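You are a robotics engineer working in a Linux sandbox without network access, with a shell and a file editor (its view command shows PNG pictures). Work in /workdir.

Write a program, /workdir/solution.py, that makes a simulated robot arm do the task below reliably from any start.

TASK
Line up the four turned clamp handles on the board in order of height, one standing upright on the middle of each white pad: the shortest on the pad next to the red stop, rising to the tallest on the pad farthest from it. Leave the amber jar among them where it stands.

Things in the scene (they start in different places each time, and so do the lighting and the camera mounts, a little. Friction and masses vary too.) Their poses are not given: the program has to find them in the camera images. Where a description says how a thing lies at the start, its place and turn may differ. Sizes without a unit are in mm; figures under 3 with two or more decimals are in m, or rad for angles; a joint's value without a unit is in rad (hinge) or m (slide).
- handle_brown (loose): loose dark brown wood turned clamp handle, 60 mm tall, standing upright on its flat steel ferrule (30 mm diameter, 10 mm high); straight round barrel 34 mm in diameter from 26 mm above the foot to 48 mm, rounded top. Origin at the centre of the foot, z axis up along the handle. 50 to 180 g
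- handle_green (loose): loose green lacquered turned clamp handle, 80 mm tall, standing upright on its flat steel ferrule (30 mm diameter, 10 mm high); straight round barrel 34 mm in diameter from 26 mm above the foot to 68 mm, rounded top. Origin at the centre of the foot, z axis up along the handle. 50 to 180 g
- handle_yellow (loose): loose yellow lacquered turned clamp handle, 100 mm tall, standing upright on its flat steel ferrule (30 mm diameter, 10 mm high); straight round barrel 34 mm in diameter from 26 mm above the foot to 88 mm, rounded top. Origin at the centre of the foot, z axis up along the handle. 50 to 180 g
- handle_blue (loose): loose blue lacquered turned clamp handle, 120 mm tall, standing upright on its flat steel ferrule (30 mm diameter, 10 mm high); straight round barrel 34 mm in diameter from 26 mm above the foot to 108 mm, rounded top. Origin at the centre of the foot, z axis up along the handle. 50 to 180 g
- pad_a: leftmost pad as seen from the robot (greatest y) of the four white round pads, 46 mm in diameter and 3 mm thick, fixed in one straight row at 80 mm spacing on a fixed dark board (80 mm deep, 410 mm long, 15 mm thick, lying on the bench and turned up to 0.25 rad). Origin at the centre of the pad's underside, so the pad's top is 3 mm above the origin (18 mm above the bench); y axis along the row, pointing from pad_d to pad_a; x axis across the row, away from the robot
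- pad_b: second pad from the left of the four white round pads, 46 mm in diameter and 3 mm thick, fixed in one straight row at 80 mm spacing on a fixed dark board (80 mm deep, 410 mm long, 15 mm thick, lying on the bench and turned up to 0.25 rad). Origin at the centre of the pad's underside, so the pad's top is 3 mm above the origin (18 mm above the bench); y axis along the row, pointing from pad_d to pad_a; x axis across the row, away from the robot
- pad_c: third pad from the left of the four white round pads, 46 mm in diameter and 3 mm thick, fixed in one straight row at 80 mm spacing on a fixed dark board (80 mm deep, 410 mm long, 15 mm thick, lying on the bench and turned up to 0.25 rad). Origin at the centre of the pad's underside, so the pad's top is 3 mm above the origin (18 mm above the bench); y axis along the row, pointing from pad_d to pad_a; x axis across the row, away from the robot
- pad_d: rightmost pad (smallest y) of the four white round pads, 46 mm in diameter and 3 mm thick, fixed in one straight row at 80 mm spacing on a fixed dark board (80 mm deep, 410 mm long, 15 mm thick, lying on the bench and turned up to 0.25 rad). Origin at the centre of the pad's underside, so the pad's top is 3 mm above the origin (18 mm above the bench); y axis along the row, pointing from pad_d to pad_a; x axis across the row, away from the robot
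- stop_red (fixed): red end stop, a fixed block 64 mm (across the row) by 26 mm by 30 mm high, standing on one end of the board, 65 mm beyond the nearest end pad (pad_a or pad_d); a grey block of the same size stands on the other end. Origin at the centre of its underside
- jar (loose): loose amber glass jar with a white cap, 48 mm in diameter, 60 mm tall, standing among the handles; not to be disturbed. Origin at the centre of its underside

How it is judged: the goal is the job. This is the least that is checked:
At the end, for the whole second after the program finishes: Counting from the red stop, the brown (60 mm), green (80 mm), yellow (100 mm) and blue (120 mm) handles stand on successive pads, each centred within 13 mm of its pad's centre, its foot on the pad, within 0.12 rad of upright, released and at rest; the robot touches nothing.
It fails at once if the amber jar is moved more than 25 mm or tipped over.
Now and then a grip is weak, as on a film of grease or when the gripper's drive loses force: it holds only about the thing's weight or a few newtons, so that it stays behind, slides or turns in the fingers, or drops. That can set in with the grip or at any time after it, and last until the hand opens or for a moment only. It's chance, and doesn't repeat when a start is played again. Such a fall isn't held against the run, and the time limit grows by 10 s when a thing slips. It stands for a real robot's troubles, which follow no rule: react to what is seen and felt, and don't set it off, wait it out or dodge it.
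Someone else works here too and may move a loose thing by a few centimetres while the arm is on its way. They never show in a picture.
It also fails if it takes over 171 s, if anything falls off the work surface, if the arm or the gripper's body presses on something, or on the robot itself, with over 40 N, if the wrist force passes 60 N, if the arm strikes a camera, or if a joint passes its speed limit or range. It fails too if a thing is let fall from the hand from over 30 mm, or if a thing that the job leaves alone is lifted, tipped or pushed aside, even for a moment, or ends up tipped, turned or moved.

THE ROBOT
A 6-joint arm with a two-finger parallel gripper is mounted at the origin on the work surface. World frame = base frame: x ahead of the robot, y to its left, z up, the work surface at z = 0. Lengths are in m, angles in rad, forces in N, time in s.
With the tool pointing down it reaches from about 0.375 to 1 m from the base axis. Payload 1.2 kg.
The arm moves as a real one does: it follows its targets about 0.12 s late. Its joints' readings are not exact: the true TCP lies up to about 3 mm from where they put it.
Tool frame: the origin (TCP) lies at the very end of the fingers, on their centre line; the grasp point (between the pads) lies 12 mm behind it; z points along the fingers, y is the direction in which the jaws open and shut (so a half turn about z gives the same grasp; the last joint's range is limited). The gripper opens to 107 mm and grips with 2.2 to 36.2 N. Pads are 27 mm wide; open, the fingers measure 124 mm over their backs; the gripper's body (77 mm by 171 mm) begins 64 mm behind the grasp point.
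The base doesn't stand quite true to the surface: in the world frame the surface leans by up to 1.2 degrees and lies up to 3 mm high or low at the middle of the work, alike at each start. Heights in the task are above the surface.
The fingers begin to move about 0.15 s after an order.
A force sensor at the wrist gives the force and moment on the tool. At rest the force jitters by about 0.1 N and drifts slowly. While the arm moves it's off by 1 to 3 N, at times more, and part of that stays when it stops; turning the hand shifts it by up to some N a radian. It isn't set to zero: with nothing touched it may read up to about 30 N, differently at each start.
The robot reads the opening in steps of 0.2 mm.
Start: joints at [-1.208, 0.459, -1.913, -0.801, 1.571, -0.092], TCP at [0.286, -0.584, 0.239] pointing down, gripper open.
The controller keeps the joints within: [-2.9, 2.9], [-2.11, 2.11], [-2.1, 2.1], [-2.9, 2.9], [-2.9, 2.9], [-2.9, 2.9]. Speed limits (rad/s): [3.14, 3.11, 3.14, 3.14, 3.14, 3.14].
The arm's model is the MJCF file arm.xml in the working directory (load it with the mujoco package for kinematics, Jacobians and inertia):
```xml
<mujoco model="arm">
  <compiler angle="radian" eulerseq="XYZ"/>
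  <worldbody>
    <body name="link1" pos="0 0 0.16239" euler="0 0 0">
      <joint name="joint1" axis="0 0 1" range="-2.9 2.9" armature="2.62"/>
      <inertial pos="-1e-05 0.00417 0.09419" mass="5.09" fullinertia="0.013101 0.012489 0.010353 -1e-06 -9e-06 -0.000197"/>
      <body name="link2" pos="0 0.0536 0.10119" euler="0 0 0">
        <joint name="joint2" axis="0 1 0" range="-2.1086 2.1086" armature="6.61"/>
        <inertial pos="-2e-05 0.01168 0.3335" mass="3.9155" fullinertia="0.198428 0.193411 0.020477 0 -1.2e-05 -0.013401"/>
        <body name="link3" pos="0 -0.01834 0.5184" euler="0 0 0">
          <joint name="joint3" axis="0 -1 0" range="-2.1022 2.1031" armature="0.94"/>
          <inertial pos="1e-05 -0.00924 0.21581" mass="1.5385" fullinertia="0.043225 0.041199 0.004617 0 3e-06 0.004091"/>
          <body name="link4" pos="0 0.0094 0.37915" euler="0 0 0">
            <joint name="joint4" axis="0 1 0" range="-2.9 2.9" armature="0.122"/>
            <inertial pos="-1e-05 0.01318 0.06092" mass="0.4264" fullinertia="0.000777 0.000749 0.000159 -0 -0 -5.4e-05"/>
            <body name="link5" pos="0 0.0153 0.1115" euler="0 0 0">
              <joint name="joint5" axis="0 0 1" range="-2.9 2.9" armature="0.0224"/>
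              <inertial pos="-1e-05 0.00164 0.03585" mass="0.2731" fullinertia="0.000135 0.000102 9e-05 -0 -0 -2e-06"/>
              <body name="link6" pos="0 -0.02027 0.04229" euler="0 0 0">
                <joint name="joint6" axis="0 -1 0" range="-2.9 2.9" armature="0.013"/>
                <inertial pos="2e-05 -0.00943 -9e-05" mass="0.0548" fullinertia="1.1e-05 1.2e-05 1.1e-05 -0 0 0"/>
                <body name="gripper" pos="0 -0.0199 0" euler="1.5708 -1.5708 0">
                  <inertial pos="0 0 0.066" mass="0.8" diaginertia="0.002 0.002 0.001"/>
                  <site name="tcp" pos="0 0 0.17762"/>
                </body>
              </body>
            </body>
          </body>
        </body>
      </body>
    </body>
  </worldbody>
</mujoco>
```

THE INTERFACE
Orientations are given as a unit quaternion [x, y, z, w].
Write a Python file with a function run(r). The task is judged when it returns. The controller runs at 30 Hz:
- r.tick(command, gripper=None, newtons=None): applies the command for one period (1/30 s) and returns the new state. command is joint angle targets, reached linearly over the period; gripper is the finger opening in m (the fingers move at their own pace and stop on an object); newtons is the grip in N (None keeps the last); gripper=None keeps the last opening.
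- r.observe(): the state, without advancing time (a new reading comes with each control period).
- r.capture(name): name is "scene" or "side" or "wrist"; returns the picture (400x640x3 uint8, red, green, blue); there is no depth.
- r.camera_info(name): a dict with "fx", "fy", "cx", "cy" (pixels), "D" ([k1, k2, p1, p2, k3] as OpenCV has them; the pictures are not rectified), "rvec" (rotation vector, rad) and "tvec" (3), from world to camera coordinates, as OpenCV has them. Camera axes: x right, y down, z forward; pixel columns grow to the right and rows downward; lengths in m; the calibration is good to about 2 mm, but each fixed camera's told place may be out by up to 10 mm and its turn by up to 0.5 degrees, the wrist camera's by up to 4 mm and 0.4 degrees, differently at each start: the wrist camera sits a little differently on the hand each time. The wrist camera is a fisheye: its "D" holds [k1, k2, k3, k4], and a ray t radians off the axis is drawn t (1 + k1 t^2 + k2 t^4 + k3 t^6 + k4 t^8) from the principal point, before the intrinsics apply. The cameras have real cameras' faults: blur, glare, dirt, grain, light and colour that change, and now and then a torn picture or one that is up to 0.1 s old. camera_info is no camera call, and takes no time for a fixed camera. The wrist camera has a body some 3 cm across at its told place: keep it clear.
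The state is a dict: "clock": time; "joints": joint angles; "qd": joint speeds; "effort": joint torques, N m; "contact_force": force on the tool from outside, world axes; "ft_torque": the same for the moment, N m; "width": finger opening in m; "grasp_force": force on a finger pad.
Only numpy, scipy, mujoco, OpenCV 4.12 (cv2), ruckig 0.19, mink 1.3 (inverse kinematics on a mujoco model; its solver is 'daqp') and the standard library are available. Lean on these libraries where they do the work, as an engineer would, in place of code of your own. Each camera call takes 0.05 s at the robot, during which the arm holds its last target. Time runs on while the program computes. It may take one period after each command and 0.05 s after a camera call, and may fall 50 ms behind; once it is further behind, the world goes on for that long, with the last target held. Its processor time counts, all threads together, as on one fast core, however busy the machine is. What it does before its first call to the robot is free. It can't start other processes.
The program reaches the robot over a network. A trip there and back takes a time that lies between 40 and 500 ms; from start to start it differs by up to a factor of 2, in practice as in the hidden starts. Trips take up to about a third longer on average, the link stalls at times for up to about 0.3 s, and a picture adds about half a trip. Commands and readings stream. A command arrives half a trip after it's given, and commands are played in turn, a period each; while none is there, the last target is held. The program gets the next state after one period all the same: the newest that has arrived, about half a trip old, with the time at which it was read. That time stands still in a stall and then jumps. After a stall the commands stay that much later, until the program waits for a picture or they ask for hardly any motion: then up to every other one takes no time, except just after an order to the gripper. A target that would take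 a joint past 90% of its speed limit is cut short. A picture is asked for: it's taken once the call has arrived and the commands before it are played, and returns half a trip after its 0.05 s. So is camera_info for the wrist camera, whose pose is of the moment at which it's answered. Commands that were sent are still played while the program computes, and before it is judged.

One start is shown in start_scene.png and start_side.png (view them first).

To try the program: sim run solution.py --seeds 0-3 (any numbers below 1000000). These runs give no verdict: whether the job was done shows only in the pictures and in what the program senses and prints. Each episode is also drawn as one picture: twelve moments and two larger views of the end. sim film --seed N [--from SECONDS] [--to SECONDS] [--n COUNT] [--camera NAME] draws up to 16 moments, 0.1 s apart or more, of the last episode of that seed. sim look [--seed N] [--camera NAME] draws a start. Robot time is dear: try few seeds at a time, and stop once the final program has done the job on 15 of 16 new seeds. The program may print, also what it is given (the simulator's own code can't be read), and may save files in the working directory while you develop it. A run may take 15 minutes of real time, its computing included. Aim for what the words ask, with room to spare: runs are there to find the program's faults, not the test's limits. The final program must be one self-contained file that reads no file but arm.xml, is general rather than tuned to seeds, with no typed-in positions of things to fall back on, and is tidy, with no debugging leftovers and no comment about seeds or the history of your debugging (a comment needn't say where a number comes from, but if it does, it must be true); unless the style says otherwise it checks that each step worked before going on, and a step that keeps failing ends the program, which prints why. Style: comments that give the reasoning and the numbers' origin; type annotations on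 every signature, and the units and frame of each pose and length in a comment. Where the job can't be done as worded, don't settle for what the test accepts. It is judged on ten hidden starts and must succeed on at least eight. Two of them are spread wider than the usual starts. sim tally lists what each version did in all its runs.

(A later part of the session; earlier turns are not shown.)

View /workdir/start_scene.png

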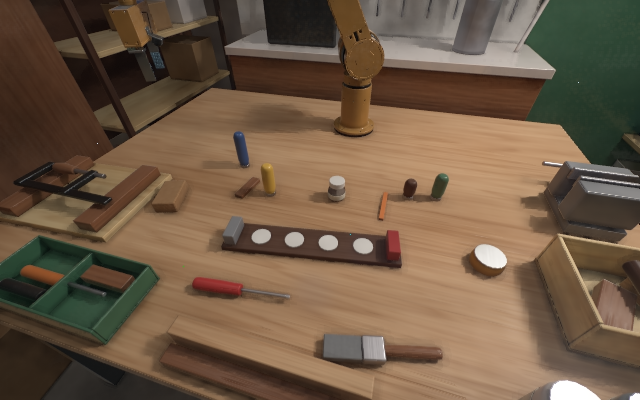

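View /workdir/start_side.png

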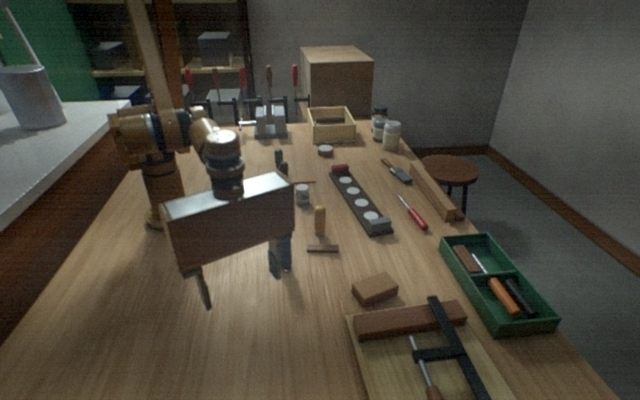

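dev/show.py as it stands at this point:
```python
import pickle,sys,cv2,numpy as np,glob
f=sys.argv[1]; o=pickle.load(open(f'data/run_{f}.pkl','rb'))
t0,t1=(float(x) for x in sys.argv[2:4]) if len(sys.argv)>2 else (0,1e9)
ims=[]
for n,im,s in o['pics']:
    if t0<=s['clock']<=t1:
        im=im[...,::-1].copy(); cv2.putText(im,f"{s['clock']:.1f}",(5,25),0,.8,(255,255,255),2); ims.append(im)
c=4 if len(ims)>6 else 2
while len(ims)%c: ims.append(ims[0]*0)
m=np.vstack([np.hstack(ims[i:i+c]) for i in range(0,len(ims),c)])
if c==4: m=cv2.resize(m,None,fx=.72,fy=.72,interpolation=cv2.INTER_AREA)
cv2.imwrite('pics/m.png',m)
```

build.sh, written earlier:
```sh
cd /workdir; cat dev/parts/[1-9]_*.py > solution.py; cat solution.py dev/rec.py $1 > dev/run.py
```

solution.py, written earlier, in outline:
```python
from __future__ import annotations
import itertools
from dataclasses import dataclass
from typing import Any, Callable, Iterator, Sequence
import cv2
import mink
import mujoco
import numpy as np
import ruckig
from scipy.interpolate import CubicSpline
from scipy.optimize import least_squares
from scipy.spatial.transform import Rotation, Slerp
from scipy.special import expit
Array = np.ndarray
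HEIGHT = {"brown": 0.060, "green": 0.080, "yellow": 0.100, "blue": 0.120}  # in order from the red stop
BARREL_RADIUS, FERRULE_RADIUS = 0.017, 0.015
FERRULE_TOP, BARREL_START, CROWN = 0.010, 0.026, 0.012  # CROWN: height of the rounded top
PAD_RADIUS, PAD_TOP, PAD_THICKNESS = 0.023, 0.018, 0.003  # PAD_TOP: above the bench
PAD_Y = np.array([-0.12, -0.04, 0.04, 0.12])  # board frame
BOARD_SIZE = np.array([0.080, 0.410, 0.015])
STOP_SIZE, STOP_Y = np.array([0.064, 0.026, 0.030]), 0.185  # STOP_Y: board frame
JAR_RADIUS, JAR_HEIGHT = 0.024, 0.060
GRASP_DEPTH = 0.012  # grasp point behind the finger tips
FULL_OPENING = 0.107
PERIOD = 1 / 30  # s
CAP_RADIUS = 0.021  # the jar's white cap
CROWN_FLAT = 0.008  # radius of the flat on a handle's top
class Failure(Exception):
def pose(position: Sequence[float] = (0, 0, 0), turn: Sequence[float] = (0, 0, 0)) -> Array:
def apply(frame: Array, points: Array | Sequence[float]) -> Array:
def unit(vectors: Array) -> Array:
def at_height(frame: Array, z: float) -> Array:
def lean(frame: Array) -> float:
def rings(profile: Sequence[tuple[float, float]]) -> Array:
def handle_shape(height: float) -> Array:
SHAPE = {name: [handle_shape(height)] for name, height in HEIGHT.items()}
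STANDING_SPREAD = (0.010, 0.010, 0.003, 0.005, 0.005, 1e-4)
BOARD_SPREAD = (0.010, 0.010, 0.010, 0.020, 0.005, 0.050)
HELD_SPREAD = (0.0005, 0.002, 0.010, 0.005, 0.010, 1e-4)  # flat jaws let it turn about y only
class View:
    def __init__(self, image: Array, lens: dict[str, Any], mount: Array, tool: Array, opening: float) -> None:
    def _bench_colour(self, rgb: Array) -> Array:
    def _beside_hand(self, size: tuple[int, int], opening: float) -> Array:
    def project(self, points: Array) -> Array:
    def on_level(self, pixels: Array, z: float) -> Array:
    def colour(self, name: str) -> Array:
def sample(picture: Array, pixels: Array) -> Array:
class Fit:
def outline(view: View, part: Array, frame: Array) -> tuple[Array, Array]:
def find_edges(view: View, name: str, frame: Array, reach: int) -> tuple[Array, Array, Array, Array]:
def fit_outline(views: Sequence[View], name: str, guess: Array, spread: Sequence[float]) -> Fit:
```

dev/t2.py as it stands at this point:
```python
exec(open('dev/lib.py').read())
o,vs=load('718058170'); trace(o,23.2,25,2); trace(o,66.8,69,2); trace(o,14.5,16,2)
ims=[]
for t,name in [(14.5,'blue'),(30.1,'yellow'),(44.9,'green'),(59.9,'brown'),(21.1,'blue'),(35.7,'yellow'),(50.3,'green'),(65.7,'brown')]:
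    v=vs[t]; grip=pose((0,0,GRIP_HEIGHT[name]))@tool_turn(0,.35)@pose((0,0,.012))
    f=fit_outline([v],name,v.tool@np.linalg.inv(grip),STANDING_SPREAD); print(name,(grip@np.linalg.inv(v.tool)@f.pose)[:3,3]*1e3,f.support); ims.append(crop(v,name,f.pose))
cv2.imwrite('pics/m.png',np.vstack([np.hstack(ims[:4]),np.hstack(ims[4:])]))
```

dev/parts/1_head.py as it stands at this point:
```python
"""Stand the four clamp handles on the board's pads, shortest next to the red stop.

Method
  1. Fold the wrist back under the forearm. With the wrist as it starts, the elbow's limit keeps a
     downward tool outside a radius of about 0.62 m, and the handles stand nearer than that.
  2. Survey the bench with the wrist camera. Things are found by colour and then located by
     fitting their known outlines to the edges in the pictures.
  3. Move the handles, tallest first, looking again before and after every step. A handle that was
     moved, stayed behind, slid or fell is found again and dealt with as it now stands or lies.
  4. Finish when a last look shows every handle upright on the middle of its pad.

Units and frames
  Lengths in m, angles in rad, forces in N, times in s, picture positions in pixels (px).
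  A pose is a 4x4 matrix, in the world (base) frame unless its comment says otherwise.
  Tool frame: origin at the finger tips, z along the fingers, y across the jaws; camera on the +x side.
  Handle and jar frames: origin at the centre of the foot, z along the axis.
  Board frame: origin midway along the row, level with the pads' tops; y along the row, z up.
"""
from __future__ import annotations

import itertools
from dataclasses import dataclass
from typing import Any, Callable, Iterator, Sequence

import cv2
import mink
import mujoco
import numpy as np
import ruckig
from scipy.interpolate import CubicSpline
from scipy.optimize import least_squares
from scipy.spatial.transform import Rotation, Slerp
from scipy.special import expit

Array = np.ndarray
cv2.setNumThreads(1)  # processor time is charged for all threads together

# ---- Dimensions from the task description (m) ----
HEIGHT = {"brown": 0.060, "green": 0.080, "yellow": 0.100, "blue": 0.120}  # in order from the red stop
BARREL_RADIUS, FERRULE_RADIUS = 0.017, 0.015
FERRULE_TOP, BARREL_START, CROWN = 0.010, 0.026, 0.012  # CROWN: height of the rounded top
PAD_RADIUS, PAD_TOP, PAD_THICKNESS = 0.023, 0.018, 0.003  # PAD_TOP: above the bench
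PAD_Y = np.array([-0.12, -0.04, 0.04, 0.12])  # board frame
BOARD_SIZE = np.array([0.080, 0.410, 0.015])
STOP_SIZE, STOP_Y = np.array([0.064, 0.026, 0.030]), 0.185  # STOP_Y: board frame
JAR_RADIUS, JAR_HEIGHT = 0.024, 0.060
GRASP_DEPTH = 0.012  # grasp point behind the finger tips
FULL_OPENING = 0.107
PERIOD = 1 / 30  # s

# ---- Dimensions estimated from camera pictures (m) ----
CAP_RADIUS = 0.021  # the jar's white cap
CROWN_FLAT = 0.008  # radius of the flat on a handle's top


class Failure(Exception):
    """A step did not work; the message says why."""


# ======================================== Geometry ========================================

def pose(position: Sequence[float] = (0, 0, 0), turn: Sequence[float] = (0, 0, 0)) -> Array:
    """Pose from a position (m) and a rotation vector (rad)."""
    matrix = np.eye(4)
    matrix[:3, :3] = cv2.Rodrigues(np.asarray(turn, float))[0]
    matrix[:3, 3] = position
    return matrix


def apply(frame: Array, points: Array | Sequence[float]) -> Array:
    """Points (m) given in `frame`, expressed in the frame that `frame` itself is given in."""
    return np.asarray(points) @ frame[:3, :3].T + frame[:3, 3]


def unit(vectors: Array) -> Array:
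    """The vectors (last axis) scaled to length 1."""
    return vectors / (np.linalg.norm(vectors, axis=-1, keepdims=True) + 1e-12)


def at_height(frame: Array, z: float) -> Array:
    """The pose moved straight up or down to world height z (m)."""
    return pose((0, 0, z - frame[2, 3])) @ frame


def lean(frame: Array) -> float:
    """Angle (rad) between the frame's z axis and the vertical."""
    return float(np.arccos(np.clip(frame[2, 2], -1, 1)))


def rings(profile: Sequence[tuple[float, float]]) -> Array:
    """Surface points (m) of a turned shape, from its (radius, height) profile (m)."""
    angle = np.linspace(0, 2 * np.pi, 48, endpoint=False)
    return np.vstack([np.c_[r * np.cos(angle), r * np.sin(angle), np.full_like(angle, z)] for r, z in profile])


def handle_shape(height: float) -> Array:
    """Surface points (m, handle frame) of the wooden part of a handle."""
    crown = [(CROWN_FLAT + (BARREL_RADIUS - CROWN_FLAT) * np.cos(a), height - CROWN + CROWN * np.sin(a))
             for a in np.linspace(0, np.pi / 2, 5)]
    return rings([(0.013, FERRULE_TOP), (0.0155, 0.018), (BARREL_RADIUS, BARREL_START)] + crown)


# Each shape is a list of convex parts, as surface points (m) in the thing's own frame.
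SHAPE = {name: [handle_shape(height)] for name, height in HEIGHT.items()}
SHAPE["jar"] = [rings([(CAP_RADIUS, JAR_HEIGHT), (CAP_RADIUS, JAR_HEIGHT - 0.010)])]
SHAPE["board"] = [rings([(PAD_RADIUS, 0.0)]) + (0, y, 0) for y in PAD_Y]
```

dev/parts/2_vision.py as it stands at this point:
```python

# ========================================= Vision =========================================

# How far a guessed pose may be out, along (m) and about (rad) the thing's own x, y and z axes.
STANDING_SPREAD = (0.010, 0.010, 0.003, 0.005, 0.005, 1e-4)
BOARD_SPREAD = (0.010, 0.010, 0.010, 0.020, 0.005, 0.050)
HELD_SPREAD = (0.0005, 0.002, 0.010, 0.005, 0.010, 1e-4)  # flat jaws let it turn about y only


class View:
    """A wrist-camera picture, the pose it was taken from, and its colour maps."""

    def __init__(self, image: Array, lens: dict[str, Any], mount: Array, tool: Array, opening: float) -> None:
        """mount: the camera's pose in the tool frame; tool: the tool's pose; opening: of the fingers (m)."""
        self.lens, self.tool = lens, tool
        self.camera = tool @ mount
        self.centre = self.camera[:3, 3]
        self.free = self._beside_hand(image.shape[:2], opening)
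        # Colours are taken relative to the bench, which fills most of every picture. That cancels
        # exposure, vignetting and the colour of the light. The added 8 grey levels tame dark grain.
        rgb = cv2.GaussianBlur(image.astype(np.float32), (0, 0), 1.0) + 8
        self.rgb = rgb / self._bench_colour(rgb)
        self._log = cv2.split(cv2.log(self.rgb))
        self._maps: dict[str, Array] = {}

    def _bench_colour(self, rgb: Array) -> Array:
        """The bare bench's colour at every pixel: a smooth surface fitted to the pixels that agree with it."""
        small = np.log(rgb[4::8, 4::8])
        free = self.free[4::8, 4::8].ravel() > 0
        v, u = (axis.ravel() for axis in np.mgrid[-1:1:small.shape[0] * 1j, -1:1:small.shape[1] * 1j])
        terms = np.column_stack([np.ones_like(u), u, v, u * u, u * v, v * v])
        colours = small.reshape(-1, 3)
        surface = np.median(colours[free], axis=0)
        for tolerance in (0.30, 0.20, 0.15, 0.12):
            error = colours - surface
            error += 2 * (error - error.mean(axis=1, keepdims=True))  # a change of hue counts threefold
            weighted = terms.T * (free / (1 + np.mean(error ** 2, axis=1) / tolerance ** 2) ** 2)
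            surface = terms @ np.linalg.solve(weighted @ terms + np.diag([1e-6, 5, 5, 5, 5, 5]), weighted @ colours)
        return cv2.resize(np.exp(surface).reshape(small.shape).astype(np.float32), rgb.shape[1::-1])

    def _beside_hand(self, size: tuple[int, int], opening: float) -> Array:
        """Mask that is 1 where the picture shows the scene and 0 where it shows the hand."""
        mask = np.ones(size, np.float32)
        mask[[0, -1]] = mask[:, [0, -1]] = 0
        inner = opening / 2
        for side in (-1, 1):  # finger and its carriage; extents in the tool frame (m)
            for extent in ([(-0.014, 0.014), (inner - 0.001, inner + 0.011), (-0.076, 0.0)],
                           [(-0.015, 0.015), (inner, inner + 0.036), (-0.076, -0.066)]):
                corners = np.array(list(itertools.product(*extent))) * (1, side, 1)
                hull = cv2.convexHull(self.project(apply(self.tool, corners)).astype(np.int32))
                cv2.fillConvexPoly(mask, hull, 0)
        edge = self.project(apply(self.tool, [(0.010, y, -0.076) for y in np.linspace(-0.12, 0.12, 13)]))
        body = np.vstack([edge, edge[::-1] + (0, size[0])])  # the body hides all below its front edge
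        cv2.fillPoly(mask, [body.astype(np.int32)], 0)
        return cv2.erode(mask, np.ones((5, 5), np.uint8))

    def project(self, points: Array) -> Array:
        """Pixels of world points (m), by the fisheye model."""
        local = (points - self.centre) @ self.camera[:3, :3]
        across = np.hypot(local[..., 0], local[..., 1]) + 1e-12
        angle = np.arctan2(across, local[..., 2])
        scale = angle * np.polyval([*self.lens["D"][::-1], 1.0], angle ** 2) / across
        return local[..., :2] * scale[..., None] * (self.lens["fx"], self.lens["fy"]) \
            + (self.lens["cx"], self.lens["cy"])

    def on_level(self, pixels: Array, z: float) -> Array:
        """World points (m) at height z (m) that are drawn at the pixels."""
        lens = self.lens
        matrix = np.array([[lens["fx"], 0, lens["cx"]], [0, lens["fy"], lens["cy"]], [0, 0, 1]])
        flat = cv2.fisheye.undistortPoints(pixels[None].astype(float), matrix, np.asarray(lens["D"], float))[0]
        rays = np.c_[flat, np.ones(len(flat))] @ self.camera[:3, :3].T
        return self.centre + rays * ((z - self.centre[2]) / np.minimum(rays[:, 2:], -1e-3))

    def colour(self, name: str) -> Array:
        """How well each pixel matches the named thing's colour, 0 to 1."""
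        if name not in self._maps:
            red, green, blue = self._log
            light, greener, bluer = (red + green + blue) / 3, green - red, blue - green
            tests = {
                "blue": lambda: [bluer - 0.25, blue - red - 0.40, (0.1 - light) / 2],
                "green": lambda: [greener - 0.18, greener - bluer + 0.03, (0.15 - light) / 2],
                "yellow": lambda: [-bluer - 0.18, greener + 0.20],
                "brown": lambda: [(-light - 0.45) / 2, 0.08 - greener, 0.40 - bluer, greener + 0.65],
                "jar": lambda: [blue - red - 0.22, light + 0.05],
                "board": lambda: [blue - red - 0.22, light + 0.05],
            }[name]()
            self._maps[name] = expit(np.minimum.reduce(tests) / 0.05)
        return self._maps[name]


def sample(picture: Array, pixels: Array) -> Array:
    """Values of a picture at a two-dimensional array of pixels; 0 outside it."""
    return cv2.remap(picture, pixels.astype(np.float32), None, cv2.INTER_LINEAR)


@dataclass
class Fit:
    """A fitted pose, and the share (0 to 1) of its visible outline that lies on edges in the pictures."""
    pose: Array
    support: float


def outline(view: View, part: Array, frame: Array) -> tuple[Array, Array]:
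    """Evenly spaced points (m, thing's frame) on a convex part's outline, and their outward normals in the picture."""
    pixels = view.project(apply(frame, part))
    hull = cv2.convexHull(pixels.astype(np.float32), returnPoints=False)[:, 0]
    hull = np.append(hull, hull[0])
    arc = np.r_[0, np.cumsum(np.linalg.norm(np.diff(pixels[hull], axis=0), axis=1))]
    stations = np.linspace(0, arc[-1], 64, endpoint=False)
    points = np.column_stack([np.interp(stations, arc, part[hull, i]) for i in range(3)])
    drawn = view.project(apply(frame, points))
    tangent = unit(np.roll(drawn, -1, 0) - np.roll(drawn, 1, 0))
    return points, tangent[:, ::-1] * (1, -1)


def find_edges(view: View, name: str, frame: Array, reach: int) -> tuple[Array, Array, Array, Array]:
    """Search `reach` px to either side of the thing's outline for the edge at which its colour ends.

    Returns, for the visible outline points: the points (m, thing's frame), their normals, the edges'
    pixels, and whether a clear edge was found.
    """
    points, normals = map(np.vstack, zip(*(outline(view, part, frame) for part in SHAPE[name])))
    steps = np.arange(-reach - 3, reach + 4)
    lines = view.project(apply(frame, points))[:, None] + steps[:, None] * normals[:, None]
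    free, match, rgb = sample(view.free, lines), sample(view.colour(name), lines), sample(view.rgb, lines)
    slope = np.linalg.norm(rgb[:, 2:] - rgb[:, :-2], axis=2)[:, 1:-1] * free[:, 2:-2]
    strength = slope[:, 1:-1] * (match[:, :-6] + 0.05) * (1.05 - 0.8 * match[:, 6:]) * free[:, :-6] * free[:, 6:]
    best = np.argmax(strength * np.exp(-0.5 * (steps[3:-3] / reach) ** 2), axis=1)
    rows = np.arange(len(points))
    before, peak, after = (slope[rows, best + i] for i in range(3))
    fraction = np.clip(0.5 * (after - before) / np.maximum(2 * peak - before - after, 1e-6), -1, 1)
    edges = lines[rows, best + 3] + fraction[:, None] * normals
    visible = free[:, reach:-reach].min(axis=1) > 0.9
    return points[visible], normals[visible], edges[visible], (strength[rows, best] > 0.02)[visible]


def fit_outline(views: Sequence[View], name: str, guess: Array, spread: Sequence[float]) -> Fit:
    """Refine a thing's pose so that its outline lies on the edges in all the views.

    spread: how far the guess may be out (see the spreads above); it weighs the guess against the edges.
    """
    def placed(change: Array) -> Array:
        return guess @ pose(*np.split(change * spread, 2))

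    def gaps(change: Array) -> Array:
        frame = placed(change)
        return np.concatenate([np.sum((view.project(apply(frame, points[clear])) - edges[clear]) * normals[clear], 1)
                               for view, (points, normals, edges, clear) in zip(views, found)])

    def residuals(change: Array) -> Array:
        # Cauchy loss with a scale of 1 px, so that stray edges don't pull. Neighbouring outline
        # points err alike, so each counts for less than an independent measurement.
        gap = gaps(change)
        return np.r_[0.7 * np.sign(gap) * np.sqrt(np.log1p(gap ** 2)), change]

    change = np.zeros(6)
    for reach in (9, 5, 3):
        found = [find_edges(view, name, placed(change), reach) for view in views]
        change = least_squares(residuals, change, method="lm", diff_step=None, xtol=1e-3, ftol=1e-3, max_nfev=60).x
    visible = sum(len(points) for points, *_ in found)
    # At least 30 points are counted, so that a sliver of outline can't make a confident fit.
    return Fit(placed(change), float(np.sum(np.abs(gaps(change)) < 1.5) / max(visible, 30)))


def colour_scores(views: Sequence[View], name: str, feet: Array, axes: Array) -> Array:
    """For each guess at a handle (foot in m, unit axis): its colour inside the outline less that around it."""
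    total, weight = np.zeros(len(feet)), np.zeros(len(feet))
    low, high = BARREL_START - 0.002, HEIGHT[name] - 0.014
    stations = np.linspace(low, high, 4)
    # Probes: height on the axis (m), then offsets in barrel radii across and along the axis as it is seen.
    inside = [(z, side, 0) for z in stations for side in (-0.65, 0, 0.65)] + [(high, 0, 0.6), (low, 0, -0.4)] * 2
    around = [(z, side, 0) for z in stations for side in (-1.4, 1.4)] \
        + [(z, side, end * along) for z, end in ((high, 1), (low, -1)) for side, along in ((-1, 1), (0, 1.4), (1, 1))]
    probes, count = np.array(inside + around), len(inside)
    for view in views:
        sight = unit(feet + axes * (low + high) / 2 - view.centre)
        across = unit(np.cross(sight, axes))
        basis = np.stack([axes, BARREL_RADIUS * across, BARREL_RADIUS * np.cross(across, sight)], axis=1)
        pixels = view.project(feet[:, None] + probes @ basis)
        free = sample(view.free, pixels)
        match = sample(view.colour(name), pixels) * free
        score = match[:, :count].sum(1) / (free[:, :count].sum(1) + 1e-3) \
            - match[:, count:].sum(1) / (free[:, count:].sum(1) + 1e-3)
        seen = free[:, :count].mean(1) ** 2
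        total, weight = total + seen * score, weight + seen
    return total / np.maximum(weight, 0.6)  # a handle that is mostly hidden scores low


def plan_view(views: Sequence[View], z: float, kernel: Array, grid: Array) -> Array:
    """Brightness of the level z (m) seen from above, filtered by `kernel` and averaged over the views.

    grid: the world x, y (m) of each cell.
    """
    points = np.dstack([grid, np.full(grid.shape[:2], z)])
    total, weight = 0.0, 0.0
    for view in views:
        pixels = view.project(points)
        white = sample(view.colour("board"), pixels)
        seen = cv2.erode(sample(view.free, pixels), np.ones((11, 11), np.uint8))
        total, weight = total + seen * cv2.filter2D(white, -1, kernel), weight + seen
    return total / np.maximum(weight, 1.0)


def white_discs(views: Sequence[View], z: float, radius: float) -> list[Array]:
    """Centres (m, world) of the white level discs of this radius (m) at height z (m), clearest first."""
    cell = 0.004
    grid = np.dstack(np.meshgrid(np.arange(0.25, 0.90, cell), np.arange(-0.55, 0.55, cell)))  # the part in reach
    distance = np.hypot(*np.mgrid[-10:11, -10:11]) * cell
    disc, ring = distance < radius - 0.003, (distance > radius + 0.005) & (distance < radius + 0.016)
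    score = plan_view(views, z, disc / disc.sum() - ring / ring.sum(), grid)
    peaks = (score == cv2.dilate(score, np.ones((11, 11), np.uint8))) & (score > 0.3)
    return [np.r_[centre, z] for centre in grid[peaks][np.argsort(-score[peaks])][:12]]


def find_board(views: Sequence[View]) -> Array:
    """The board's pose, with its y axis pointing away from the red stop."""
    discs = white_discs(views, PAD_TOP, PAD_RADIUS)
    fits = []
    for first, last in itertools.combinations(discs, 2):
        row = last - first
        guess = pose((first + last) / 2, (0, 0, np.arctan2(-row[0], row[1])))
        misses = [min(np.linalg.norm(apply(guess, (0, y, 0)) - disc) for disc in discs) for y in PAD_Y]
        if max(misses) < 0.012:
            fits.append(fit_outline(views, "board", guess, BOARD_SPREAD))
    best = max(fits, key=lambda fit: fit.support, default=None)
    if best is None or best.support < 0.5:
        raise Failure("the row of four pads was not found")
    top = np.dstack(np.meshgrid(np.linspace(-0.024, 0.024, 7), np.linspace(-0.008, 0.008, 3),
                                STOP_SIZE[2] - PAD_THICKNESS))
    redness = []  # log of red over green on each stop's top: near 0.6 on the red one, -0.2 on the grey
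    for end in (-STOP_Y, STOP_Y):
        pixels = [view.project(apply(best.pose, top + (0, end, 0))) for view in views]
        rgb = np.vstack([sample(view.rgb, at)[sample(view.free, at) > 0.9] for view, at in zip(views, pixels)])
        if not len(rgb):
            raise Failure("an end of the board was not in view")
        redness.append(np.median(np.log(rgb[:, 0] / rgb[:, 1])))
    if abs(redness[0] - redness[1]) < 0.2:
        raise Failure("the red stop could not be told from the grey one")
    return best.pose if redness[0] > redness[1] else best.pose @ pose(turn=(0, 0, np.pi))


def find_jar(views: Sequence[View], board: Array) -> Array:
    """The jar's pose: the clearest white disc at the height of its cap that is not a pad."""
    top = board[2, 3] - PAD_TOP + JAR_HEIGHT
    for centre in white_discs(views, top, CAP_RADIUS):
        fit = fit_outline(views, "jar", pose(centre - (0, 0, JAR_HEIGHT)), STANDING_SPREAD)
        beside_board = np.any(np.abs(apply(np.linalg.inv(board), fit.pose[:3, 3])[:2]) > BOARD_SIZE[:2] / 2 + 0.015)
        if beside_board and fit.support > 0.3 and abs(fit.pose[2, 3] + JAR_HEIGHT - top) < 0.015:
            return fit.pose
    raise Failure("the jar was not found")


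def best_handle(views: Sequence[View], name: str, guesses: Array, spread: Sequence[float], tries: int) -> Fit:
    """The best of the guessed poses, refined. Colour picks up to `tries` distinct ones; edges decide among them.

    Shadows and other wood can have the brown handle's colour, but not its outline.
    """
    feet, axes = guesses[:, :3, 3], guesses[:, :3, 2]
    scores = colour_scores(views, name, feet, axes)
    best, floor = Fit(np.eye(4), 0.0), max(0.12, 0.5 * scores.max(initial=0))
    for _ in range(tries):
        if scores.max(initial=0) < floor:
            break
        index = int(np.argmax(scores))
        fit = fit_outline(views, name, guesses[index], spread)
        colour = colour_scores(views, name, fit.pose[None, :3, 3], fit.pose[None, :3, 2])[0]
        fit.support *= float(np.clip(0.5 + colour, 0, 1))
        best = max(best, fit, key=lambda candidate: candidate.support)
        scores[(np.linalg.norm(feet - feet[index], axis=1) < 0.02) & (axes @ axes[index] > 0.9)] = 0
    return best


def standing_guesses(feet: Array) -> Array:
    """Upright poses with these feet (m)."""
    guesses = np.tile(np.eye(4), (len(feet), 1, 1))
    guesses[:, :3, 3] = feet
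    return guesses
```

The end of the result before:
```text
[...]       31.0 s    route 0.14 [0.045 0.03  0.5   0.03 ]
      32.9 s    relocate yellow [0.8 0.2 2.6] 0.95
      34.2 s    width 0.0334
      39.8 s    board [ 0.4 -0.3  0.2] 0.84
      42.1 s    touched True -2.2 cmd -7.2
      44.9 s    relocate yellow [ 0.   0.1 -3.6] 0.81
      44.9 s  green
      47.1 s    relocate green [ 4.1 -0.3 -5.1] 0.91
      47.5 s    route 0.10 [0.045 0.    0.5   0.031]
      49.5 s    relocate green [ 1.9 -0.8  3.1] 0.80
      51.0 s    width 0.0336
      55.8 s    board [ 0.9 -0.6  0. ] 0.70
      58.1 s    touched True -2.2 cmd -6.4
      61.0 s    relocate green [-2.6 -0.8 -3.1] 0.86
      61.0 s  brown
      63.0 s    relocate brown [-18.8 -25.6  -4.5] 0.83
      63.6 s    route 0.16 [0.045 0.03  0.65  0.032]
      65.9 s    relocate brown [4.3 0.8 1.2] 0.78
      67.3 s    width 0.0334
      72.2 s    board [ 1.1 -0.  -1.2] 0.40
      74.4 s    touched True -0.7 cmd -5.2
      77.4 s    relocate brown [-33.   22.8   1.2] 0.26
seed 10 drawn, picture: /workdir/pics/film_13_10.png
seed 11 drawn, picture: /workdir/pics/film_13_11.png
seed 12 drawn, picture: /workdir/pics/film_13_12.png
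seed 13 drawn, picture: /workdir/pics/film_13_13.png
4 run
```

```bash
cd /workdir; grep "in hand" log1.txt | awk 'NR%2==0' | cut -c1-110 | head -50; python dev/show.py 839441769 55 80; cp pics/m.png pics/m1.png;  python dev/show.py 839375052 57 80; python -c "
import cv2,numpy as np
cv2.imwrite('pics/m.png',np.vstack([cv2.imread('pics/m1.png'),cv2.imread('pics/m.png')]))"
```

View /workdir/pics/m.png

```text
      15.9 s    in hand [-0.1 -2.1 -0.2] [0.002 0.002 0.   ] 0.62 w 0.0336 f 14.9
      17.4 s    in hand [-0.   0.9 -2. ] [-0.001  0.003 -0.   ] 0.72 w 0.0336 f 14.9
      20.7 s    in hand [-0.2 -0.6  1.8] [0.002 0.001 0.   ] 0.84 w 0.0336 f 14.9
      31.4 s    in hand [-0.3 -2.4  0.5] [ 0.001 -0.001 -0.   ] 0.80 w 0.0334 f 15.0
      33.3 s    in hand [-0.1  0.2  0.1] [0.001 0.002 0.   ] 0.83 w 0.0334 f 15.0
      36.1 s    in hand [ 0.1 -0.3 -0.2] [0.    0.002 0.   ] 0.87 w 0.0334 f 15.0
      47.4 s    in hand [ 0.  -1.6  0.8] [ 0.001  0.001 -0.   ] 0.60 w 0.0334 f 15.0
      48.9 s    in hand [-0.3 -1.1  0.8] [ 0.001  0.001 -0.   ] 0.50 w 0.0334 f 15.0
      50.6 s    in hand [-0.2  0.5 -0.2] [ 0.002  0.    -0.   ] 0.57 w 0.0334 f 15.0
      61.9 s    in hand [-0.4 -2.9 -0.3] [ 0.001 -0.     0.   ] 0.59 w 0.0334 f 15.0
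      63.3 s    in hand [-0.3 -0.   0. ] [-0.  0.  0.] 0.56 w 0.0334 f 15.0
      66.8 s    in hand [ 0.  -0.2  0.3] [-0.  0.  0.] 0.72 w 0.0334 f 15.0
      16.0 s    in hand [-0.   1.   0.7] [-0.001  0.002 -0.   ] 0.63 w 0.0336 f 14.9
      17.8 s    in hand [-0.   0.6 -0.2] [ 0.001  0.003 -0.   ] 0.77 w 0.0334 f 15.0
      20.3 s    in hand [ 0.  -0.  -0.8] [ 0.001  0.004 -0.   ] 0.87 w 0.0334 f 15.0
      31.4 s    in hand [-0.1  1.3  0.2] [0.001 0.002 0.   ] 0.77 w 0.0334 f 15.0
      32.9 s    in hand [-0.1  0.1  0.2] [0.001 0.001 0.   ] 0.83 w 0.0334 f 15.0
      35.1 s    in hand [-0.3  0.2  0.3] [ 0.001  0.002 -0.   ] 0.63 w 0.0334 f 15.0
      46.5 s    in hand [-0.3  1.4  0.9] [ 0.001  0.001 -0.   ] 0.60 w 0.0334 f 15.0
      48.0 s    in hand [-0.3  0.1  0.1] [ 0.001  0.001 -0.   ] 0.70 w 0.0334 f 15.0
      51.2 s    in hand [-0.4  0.2  0.2] [ 0.     0.002 -0.   ] 0.53 w 0.0334 f 15.0
      64.3 s    in hand [-0.1  0.4  0.2] [0.001 0.    0.   ] 0.50 w 0.0332 f 15.0
      65.7 s    in hand [-0.2  0.   0. ] [ 0.     0.001 -0.   ] 0.70 w 0.0332 f 15.0
      69.8 s    in hand [-0.2  0.1 -0.1] [0.    0.001 0.   ] 0.53 w 0.0332 f 15.0
      16.6 s    in hand [-0.  -0.1  0.2] [0.002 0.003 0.   ] 0.73 w 0.0336 f 15.0
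      18.6 s    in hand [ 0.   0.  -0.8] [0.002 0.001 0.   ] 0.75 w 0.0336 f 15.0
      22.9 s    in hand [-0.2  0.3  1.4] [-0.     0.003  0.   ] 0.77 w 0.0336 f 15.0
      34.1 s    in hand [-0.1 -0.   0.6] [ 0.001  0.003 -0.   ] 0.83 w 0.0336 f 15.0
      35.5 s    in hand [-0.3 -0.2 -0.1] [ 0.001  0.001 -0.   ] 0.77 w 0.0336 f 15.0
      37.4 s    in hand [-0.   0.1  0.1] [0.    0.003 0.   ] 0.83 w 0.0336 f 15.0
      48.5 s    in hand [-0.3 -0.2  0.8] [0.002 0.001 0.   ] 0.53 w 0.0336 f 15.0
      50.0 s    in hand [-0.4  0.   0.2] [0.001 0.001 0.   ] 0.60 w 0.0336 f 15.0
      52.6 s    in hand [-0.4  0.2  0.6] [0.001 0.001 0.   ] 0.60 w 0.0336 f 15.0
      65.3 s    in hand [0.  0.5 0.8] [0. 0. 0.] 0.53 w 0.0334 f 15.0
      67.4 s    in hand [-0.   0.1 -0.2] [ 0.  0. -0.] 0.57 w 0.0334 f 15.0
      70.9 s    in hand [ 0.   0.  -0.1] [-0.  0.  0.] 0.60 w 0.0334 f 15.0
      17.1 s    in hand [0.1 1.6 0.4] [-0.001  0.002 -0.   ] 0.77 w 0.0336 f 14.9
      18.7 s    in hand [-0.  -0.1 -0.4] [-0.001  0.001 -0.   ] 0.73 w 0.0336 f 14.9
      23.3 s    in hand [-0.1 -0.  -1.9] [-0.     0.003 -0.   ] 0.73 w 0.0336 f 14.9
      34.6 s    in hand [-0.1  2.2  0.6] [-0.     0.001 -0.   ] 0.77 w 0.0334 f 15.0
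      36.2 s    in hand [-0.2  0.1  0.4] [-0.001  0.001  0.   ] 0.80 w 0.0334 f 15.0
      39.8 s    in hand [-0.2 -0.  -0.6] [ 0.     0.001 -0.   ] 0.80 w 0.0334 f 15.0
      51.4 s    in hand [-0.1  2.3  1. ] [0.001 0.001 0.   ] 0.57 w 0.0336 f 15.0
      53.0 s    in hand [-0.2 -0.1  0.1] [ 0.001  0.    -0.   ] 0.57 w 0.0336 f 15.0
      55.8 s    in hand [-0.3  0.2  0.3] [ 0.     0.002 -0.   ] 0.60 w 0.0336 f 15.0
      67.7 s    in hand [0.1 2.2 0.1] [-0.001  0.001  0.   ] 0.77 w 0.0334 f 15.0
      69.2 s    in hand [-0.4  0.8 -0.6] [0. 0. 0.] 0.53 w 0.0334 f 15.0
      72.2 s    in hand [-0.1 -0.4  0.8] [0. 0. 0.] 0.87 w 0.0334 f 15.0
```

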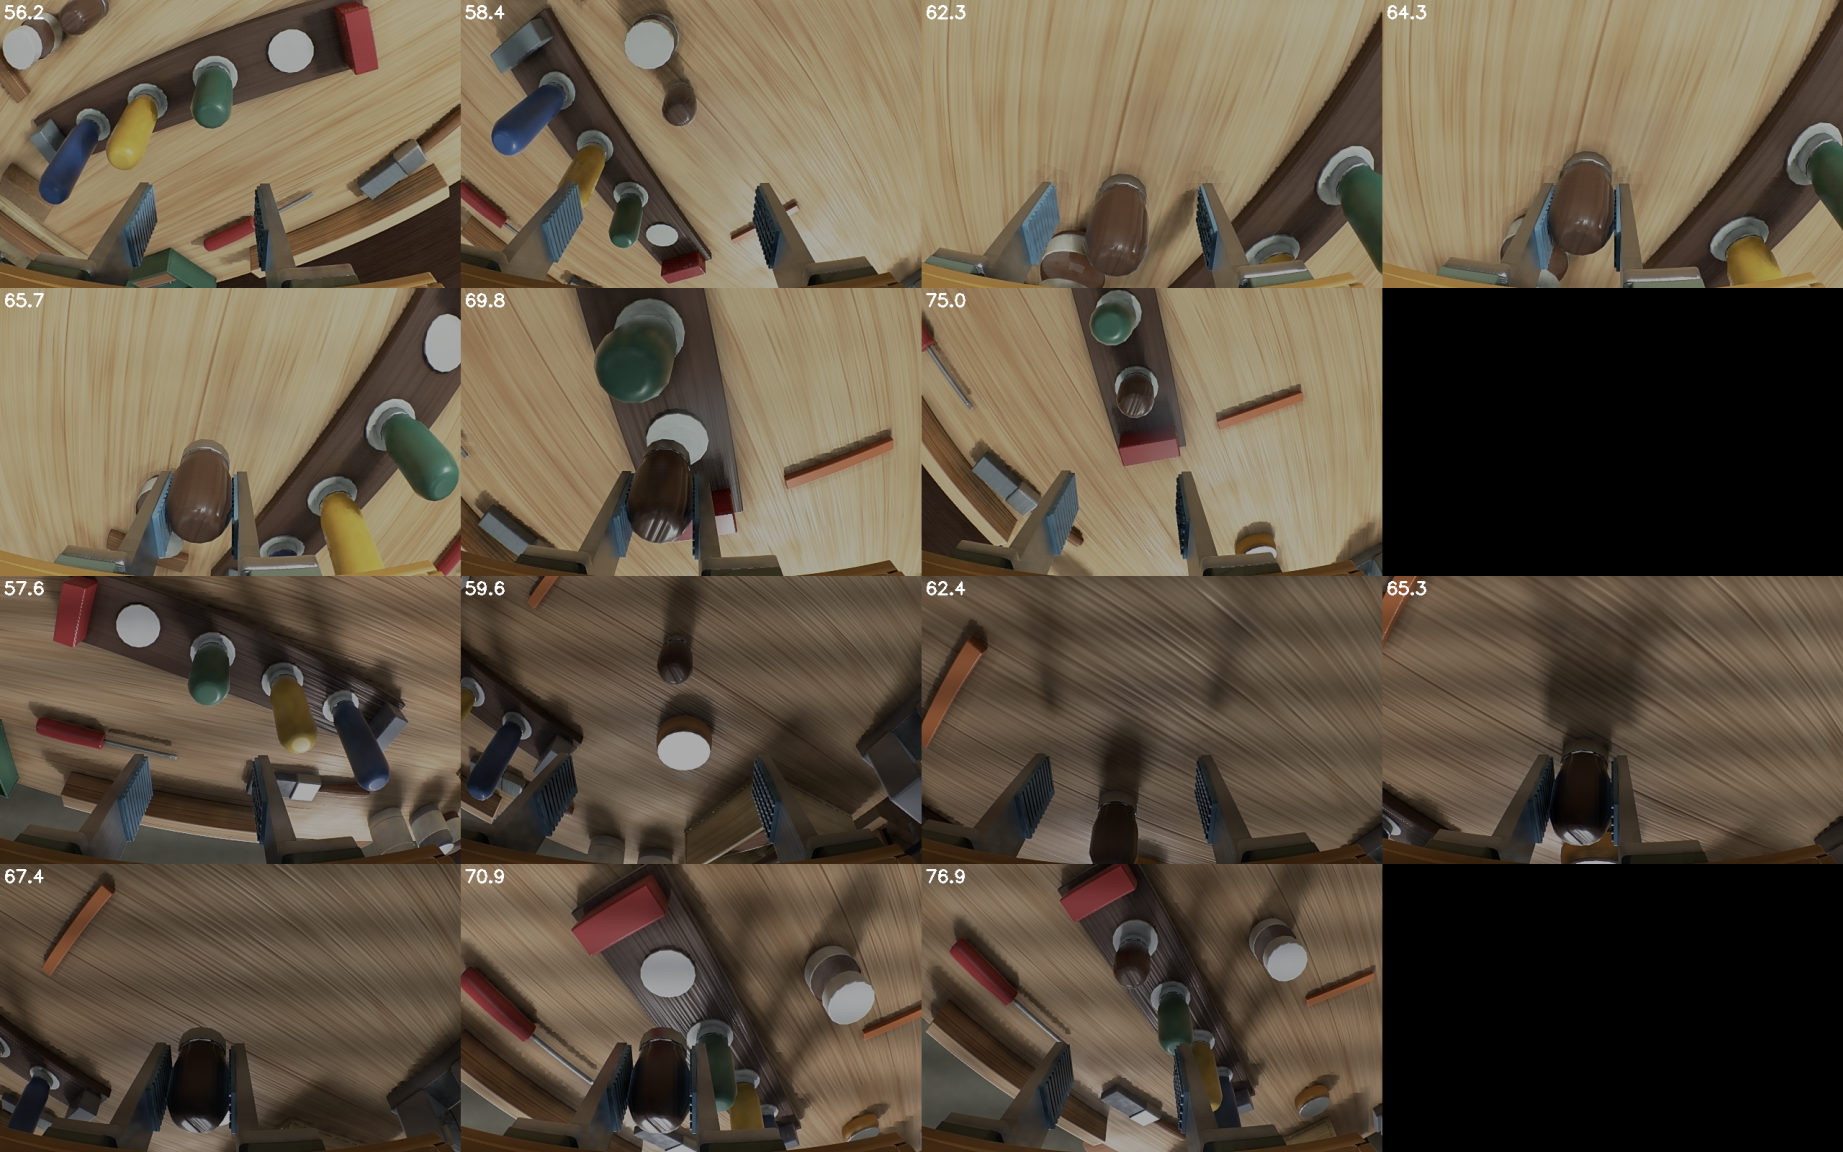

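```bash
cd /workdir; cat > dev/t3.py <<'E'
exec(open('dev/lib.py').read())
import solution
tags=['718058170','839218177','839441769','839375052','839218146']
res={}
for tag in tags:
    o,vs=load(tag); ts=list(vs); vv=list(vs.values())
    for i,name in enumerate(reversed(HEIGHT)):
        hv,gv,cv=vv[5+6*i:8+6*i]
        gh=GRIP_HEIGHT[name] if tag!=tags[0] else dict(brown=.036,green=.049,yellow=.063,blue=.08)[name]
        foot=apply(cv.tool,(0,0,-.012))-(0,0,gh)
        f=fit_outline([hv,gv],name,pose(foot),(.01,.01,.01,.003,.003,1e-4))
        s=[fit_outline([v],name,f.pose,(.01,.01,.02,.003,.003,1e-4)) for v in (hv,gv)]
        print(tag,name,(f.pose[:3,3]-foot)*1e3,round(f.support,2),[round((x.pose[2,3]-f.pose[2,3])*1e3,1) for x in s])
        for k,v in enumerate((hv,gv)):
            p,n,e,ok=find_edges(v,name,f.pose,3); g=np.sum((e-v.project(apply(f.pose,p)))*n,1)*np.linalg.norm(apply(f.pose,p)-v.centre,axis=1)/419*1e3
            for pp,gg in zip(p[ok],g[ok]):
                z=pp[2]*1e3; H=HEIGHT[name]*1e3
                key=('low',int(z//4*4)) if z<28 else ('mid',0) if z<H-13 else ('top',int((z-H)//3*3))
                res.setdefault((key,k),[]).append(gg)
for k in sorted(res): print(k,len(res[k]),np.percentile(res[k],[25,50,75]).round(2))
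E
python dev/t3.py
```

```text
718058170 blue [-0.606  -0.5479 -0.5552] 0.73 [np.float64(-1.7), np.float64(1.3)]
718058170 yellow [-0.7477 -0.1521  0.0996] 0.82 [np.float64(-0.5), np.float64(0.0)]
718058170 green [-1.1609  0.08    1.2943] 0.65 [np.float64(-7.6), np.float64(1.2)]
718058170 brown [-2.1405  1.5557  1.6069] 0.52 [np.float64(-16.2), np.float64(-1.5)]
839218177 blue [-0.9067  0.6945 -0.1922] 0.78 [np.float64(-6.7), np.float64(0.5)]
839218177 yellow [-1.064   0.3644 -0.0717] 0.86 [np.float64(-1.0), np.float64(0.4)]
839218177 green [-0.8622  0.0861  0.0402] 0.59 [np.float64(-7.6), np.float64(0.3)]
839218177 brown [-3.6775 -2.6144  2.2292] 0.55 [np.float64(-12.2), np.float64(-1.4)]
839441769 blue [ 0.8774 -1.011  -2.3794] 0.68 [np.float64(-0.1), np.float64(2.6)]
839441769 yellow [-0.5038  0.001  -1.3046] 0.8 [np.float64(-3.7), np.float64(1.6)]
839441769 green [-2.1416 -1.6915  0.4228] 0.64 [np.float64(-5.6), np.float64(-0.1)]
839441769 brown [-1.0334  6.9908  4.3373] 0.35 [np.float64(-6.7), np.float64(-2.4)]
839375052 blue [-0.2174 -0.0406 -1.2145] 0.82 [np.float64(-4.3), np.float64(1.4)]
839375052 yellow [-0.8393 -0.2321  0.2498] 0.92 [np.float64(-3.2), np.float64(0.0)]
839375052 green [-2.3105  1.0669  0.2859] 0.8 [np.float64(-1.7), np.float64(-0.4)]
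839375052 brown [ 9.1968  5.847  -8.5551] 0.72 [np.float64(1.7), np.float64(0.1)]
839218146 blue [-1.4021  1.0889 -1.1026] 0.75 [np.float64(-1.4), np.float64(1.4)]
839218146 yellow [-1.3741 -0.9276 -0.115 ] 0.84 [np.float64(-2.6), np.float64(0.8)]
839218146 green [-2.5443  1.3137 -0.5215] 0.68 [np.float64(-6.3), np.float64(0.3)]
839218146 brown [-3.6379 -0.8391  1.9669] 0.54 [np.float64(-10.3), np.float64(-1.5)]
(('low', 8), 0) 110 [-0.13  0.31  0.96]
(('low', 8), 1) 172 [-0.57 -0.16  0.12]
(('low', 12), 0) 11 [-0.1   0.38  1.08]
(('low', 12), 1) 32 [-0.33 -0.01  0.83]
(('low', 16), 0) 95 [-0.2   0.08  0.99]
(('low', 16), 1) 55 [-1.1  -0.65 -0.07]
(('low', 20), 0) 21 [-0.5   0.08  0.69]
(('low', 20), 1) 28 [-1.02 -0.68 -0.49]
(('low', 24), 0) 120 [-1.5  -0.43  0.16]
(('low', 24), 1) 73 [-0.98 -0.54 -0.23]
(('mid', 0), 0) 335 [-0.71 -0.18  0.09]
(('mid', 0), 1) 463 [-0.35 -0.08  0.  ]
(('top', -15), 0) 7 [-0.67 -0.26 -0.09]
(('top', -15), 1) 9 [-0.31  0.    0.2 ]
(('top', -12), 0) 106 [-1.08 -0.2   0.03]
(('top', -12), 1) 58 [-0.46 -0.02  0.28]
(('top', -9), 0) 218 [-1.2  -0.59 -0.21]
(('top', -9), 1) 67 [-0.72 -0.14  0.23]
(('top', -6), 0) 185 [-0.57 -0.29 -0.07]
(('top', -6), 1) 95 [-0.24  0.29  0.74]
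(('top', -3), 1) 46 [0.17 0.36 0.73]
```

```bash
cd /workdir; python - <<'E'
s=open('dev/parts/1_head.py').read()
s=s.replace("rings([(0.013, FERRULE_TOP), (0.0155, 0.018), (BARREL_RADIUS, BARREL_START)] + crown)","rings([(NECK_RADIUS, FERRULE_TOP), (BARREL_RADIUS, BARREL_START)] + crown)")
s=s.replace("CROWN_FLAT = 0.008  # radius of the flat on a handle's top","NECK_RADIUS = 0.013  # of a handle's wood where it leaves the ferrule\nCROWN_FLAT = 0.009  # radius of the flat on a handle's top")
s=s.replace("for a in np.linspace(0, np.pi / 2, 5)]","for a in (0, 0.8, np.pi / 2)]")
open('dev/parts/1_head.py','w').write(s)
s=open('dev/parts/2_vision.py').read()
s=s.replace('''        self._maps: dict[str, Array] = {}
''','''        self._maps: dict[str, Array] = {}
''')
a=s.index("            tests = {"); b=s.index("def sample(")
s=s[:a]+'''            # Each test is a margin in log ratios to the bench, set between the values measured on
            # the thing and on its surroundings in pictures under many lights; all must be positive.
            if name == "blue":
                tests = [bluer - 0.20, blue - red - 0.35, (0.1 - light) / 2]
            elif name == "green":
                tests = [greener - 0.16, greener - bluer + 0.03, (0.15 - light) / 2]
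            elif name == "yellow":
                tests = [-bluer - 0.18, greener + 0.25]
            elif name == "brown":  # only a little darker and redder than shadows, so this test is a gentle slope
                tests = [(-light - 1.5 * greener - 0.70) / 5, 0.10 - greener, 0.45 - bluer, greener + 0.65]
            else:  # the white of the pads and of the jar's cap
                tests = [blue - red - 0.22, light + 0.05]
            self._maps[name] = expit(np.minimum.reduce(tests) / 0.05)
        return self._maps[name]

    @cached_property
    def edges(self) -> Array:
        """For each of 8 directions of its normal, how clear (0 to 1) an edge passes within 3 px of each pixel."""
        xx = yy = xy = 0.0
        for channel in self._log:
            dx, dy = (cv2.Sobel(channel, -1, *order, scale=1 / 8) for order in ((1, 0), (0, 1)))
            xx, yy, xy = xx + dx * dx, yy + dy * dy, xy + dx * dy
        power, doubled = cv2.cartToPolar(xx - yy, 2 * xy)
        clear = power / (power + 0.06 ** 2)  # wood grain and soft shadows mostly stay under 0.06 per px
        direction = np.rint(doubled * (4 / np.pi)).astype(np.uint8) % 8
        exact = [cv2.dilate(clear * (direction == k), np.ones((7, 7), np.uint8)) for k in range(8)]
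        return np.array([np.maximum(exact[k], 0.6 * np.maximum(exact[k - 1], exact[k - 7])) for k in range(8)])


'''+s[b:]
a=s.index("def colour_scores"); b=s.index("def plan_view")
s=s[:a]+'''def handle_scores(views: Sequence[View], name: str, guesses: Array) -> tuple[Array, Array]:
    """For many guessed poses of a handle: its colour inside the outline, and a score (both 0 to 1).

    The score is high where the colour ends at the outline and edges run along it.
    """
    feet, axes = guesses[:, :3, 3], guesses[:, :3, 2]
    low, high = BARREL_START - 0.002, HEIGHT[name] - 0.015
    # The handle is seen as a capsule: points on its axis, each with a direction across and along that axis.
    stations = [(z, side) for z in np.linspace(low, high, 4) for side in (0, np.pi)] \\
        + [(z, end * angle) for z, end in ((high, 1), (low, -1)) for angle in np.pi / 6 * np.arange(1, 6)]
    heights, angles = np.array(stations).T
    totals, weight = np.zeros((2, len(guesses))), np.zeros(len(guesses))
    for view in views:
        sight = unit(feet + axes * (low + high) / 2 - view.centre)
        across = unit(np.cross(sight, axes))
        spokes = np.c_[np.cos(angles), np.sin(angles)] @ np.stack([across, np.cross(across, sight)], axis=1)
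        centres = feet[:, None] + heights[:, None] * axes[:, None]
        rim = view.project(centres + BARREL_RADIUS * spokes)
        outward = rim - view.project(centres)
        inside, around = rim - 0.45 * outward, rim + 0.35 * outward
        seen, beyond = sample(view.free, inside), sample(view.free, around) * sample(view.free, rim)
        colour = (sample(view.colour(name), inside) * seen).sum(1) / (seen.sum(1) + 1e-3)
        spill = (sample(view.colour(name), around) * beyond).sum(1) / (beyond.sum(1) + 1e-3)
        direction = np.rint(np.arctan2(outward[..., 1], outward[..., 0]) * 8 / np.pi).astype(int) % 8
        columns, rows = np.clip(np.rint(rim).astype(int), 0, np.array(view.free.shape[::-1]) - 1).transpose(2, 0, 1)
        edge = (view.edges[direction, rows, columns] * beyond).sum(1) / (beyond.sum(1) + 1)
        share = seen.mean(1) ** 2
        totals += share * np.array([colour, edge * np.sqrt(np.maximum(colour - 0.5 * spill, 0))])
        weight += share
    colour, score = totals / np.maximum(weight, 0.5)  # a handle that is mostly hidden scores low
    return colour, score


'''+s[b:]
a=s.index("def best_handle"); b=s.index("def standing_guesses")
s=s[:a]+'''def best_handle(views: Sequence[View], name: str, guesses: Array, spread: Sequence[float], tries: int) -> Fit:
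    """The best of the guessed poses of a handle, after refining up to `tries` distinct ones."""
    feet, axes = guesses[:, :3, 3], guesses[:, :3, 2]
    scores = handle_scores(views, name, guesses)[1]
    best, floor = Fit(np.eye(4), 0.0), max(0.08, 0.6 * scores.max(initial=0))
    for _ in range(tries):
        if scores.max(initial=0) < floor:
            break
        index = int(np.argmax(scores))
        fit = fit_outline(views, name, guesses[index], spread)
        fit.support = float(np.sqrt(fit.support * handle_scores(views, name, fit.pose[None])[1][0]))
        best = max(best, fit, key=lambda candidate: candidate.support)
        scores[(np.linalg.norm(feet - feet[index], axis=1) < 0.01) & (axes @ axes[index] > 0.95)] = 0
    return best


'''+s[b:]
s=s.replace("STANDING_SPREAD = (0.010, 0.010, 0.003,","STANDING_SPREAD = (0.010, 0.010, 0.001,")
open('dev/parts/2_vision.py','w').write(s)
s=open('dev/parts/1_head.py').read()
s=s.replace("from typing","from functools import cached_property\nfrom typing")
open('dev/parts/1_head.py','w').write(s)
E
sh dev/build.sh; cat > dev/bench.py <<'E'
exec(open('dev/lib.py').read())
tags=['718058170','839218177','839441769','839375052','839218146']
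rng=np.random.default_rng(0); rows=[]; bad=[]; T=[]
off=np.stack(np.meshgrid(*[np.linspace(-0.06, 0.06, 41)] * 2, 0), -1).reshape(-1, 3)
for tag in tags:
    o,vs=load(tag); ts=list(vs); vv=list(vs.values()); B=find_board(vv[:5]); z=B[2,3]-.018
    for i,name in enumerate(reversed(HEIGHT)):
        foot=apply(vv[7+6*i].tool,(0,0,-.012)); foot[2]=z-.002; pad=apply(B,(0,PAD_Y[3-i],0))
        for j,v in enumerate(vv):
            if 7+6*i<=j<=9+6*i: continue
            for where,p in (('bench',foot),('pad',pad)):
                there=(j<7+6*i)==(where=='bench')
                if where=='bench' and there and name=='brown' and tag in('718058170','839218146') and j<23: continue
                px=v.project(apply(pose(p),[[(0,0,h) for h in np.linspace(0,HEIGHT[name],6)]]))
                if sample(v.free,px).mean()<.8 or abs(px[0,:,0]-320).max()>270: continue
                t=time.process_time(); f=best_handle([v],name,standing_guesses(p+np.r_[rng.uniform(-.02,.02,2),0]+off),STANDING_SPREAD,3); T.append(time.process_time()-t)
                e=np.linalg.norm(f.pose[:2,3]-p[:2])*1e3
                rows.append((name,where,there,e,f.support))
                if (there and (e>8 or f.support<.45)) or (not there and f.support>.4):
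                    print(tag,ts[j],name,where,there,round(e,1),round(f.support,2))
                    if f.support>0:
                        im=crop(v,name,f.pose,2,120,130); cv2.putText(im,f'{name} {there} {e:.0f} {f.support:.2f}',(3,15),0,.5,(0,0,255),1); bad.append(im)
for name in HEIGHT:
    for where in ('bench','pad'):
        a=np.array([r[3:] for r in rows if r[:3]==(name,where,True)]); b=np.array([r[4] for r in rows if r[:3]==(name,where,False)])
        print(name,where,len(a),'err',np.percentile(a[:,0],[50,90,100]).round(1),'sup',np.percentile(a[:,1],[0,10,50]).round(2),'absent',len(b),np.percentile(b,[50,90,100]).round(2) if len(b) else '')
print(np.mean(T))
bad=bad[:32]
while len(bad)%8: bad.append(bad[0]*0)
cv2.imwrite('pics/m.png',np.vstack([np.hstack(bad[i:i+8]) for i in range(0,len(bad),8)]))
E
python dev/bench.py
```

```text
718058170 3.0 brown pad False 48.8 0.44
718058170 57.2 brown pad False 62.9 0.53
839218177 14.2 yellow bench True 38.4 0.27
839218177 15.9 yellow bench True 59.6 0.18
839218177 17.4 yellow bench True 56.1 0.12
839218177 3.1 brown pad False 70.6 0.42
839218177 4.6 brown pad False 42.0 0.47
839218177 6.1 brown pad False 54.3 0.45
839218177 9.5 brown pad False 42.6 0.42
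839218177 12.1 brown pad False 71.0 0.51
839218177 55.7 brown pad False 43.9 0.44
839441769 69.8 green pad True 8.8 0.71
839441769 75.0 green pad True 9.3 0.7
839441769 3.0 brown bench True 10.0 0.86
839441769 4.5 brown bench True 10.2 0.68
839441769 6.0 brown bench True 12.0 0.73
839441769 6.0 brown pad False 40.0 0.56
839441769 9.4 brown pad False 38.0 0.4
839441769 27.5 brown bench True 11.3 0.78
839441769 27.5 brown pad False 47.1 0.45
839441769 35.1 brown bench True 8.5 0.5
839441769 40.2 brown pad False 44.1 0.41
839441769 56.2 brown bench True 9.5 0.69
839441769 56.2 brown pad False 37.8 0.45
839441769 58.4 brown bench True 13.6 0.77
839441769 58.4 brown pad False 49.6 0.41
839441769 75.0 brown pad True 11.0 0.69
839375052 4.7 brown pad False 45.8 0.44
839375052 9.7 brown pad False 44.4 0.41
839375052 44.3 brown pad False 69.4 0.41
839375052 57.6 brown pad False 68.1 0.41
839218146 4.7 blue bench True 8.7 0.84
839218146 4.7 brown pad False 66.3 0.49
839218146 10.0 brown pad False 53.2 0.43
839218146 61.0 brown pad False 42.1 0.41
brown bench 21 err [ 4.9 11.3 13.6] sup [0.5  0.65 0.75] absent 0 
brown pad 5 err [ 4.2  8.8 11. ] sup [0.65 0.66 0.69] absent 42 [0.39 0.47 0.56]
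green bench 31 err [2.4 5.6 7.5] sup [0.67 0.71 0.78] absent 3 [0.13 0.24 0.27]
green pad 13 err [5.2 8.3 9.3] sup [0.7  0.71 0.82] absent 28 [0.25 0.32 0.34]
yellow bench 27 err [ 1.9 18.2 59.6] sup [0.12 0.4  0.82] absent 8 [0.   0.18 0.19]
yellow pad 16 err [3.2 5.  5.2] sup [0.69 0.74 0.81] absent 25 [0.   0.14 0.18]
blue bench 18 err [2.3 5.6 8.7] sup [0.69 0.76 0.8 ] absent 5 [0. 0. 0.]
blue pad 22 err [4.6 5.7 6. ] sup [0.75 0.79 0.83] absent 15 [0.21 0.3  0.32]
0.13847958708960567
```

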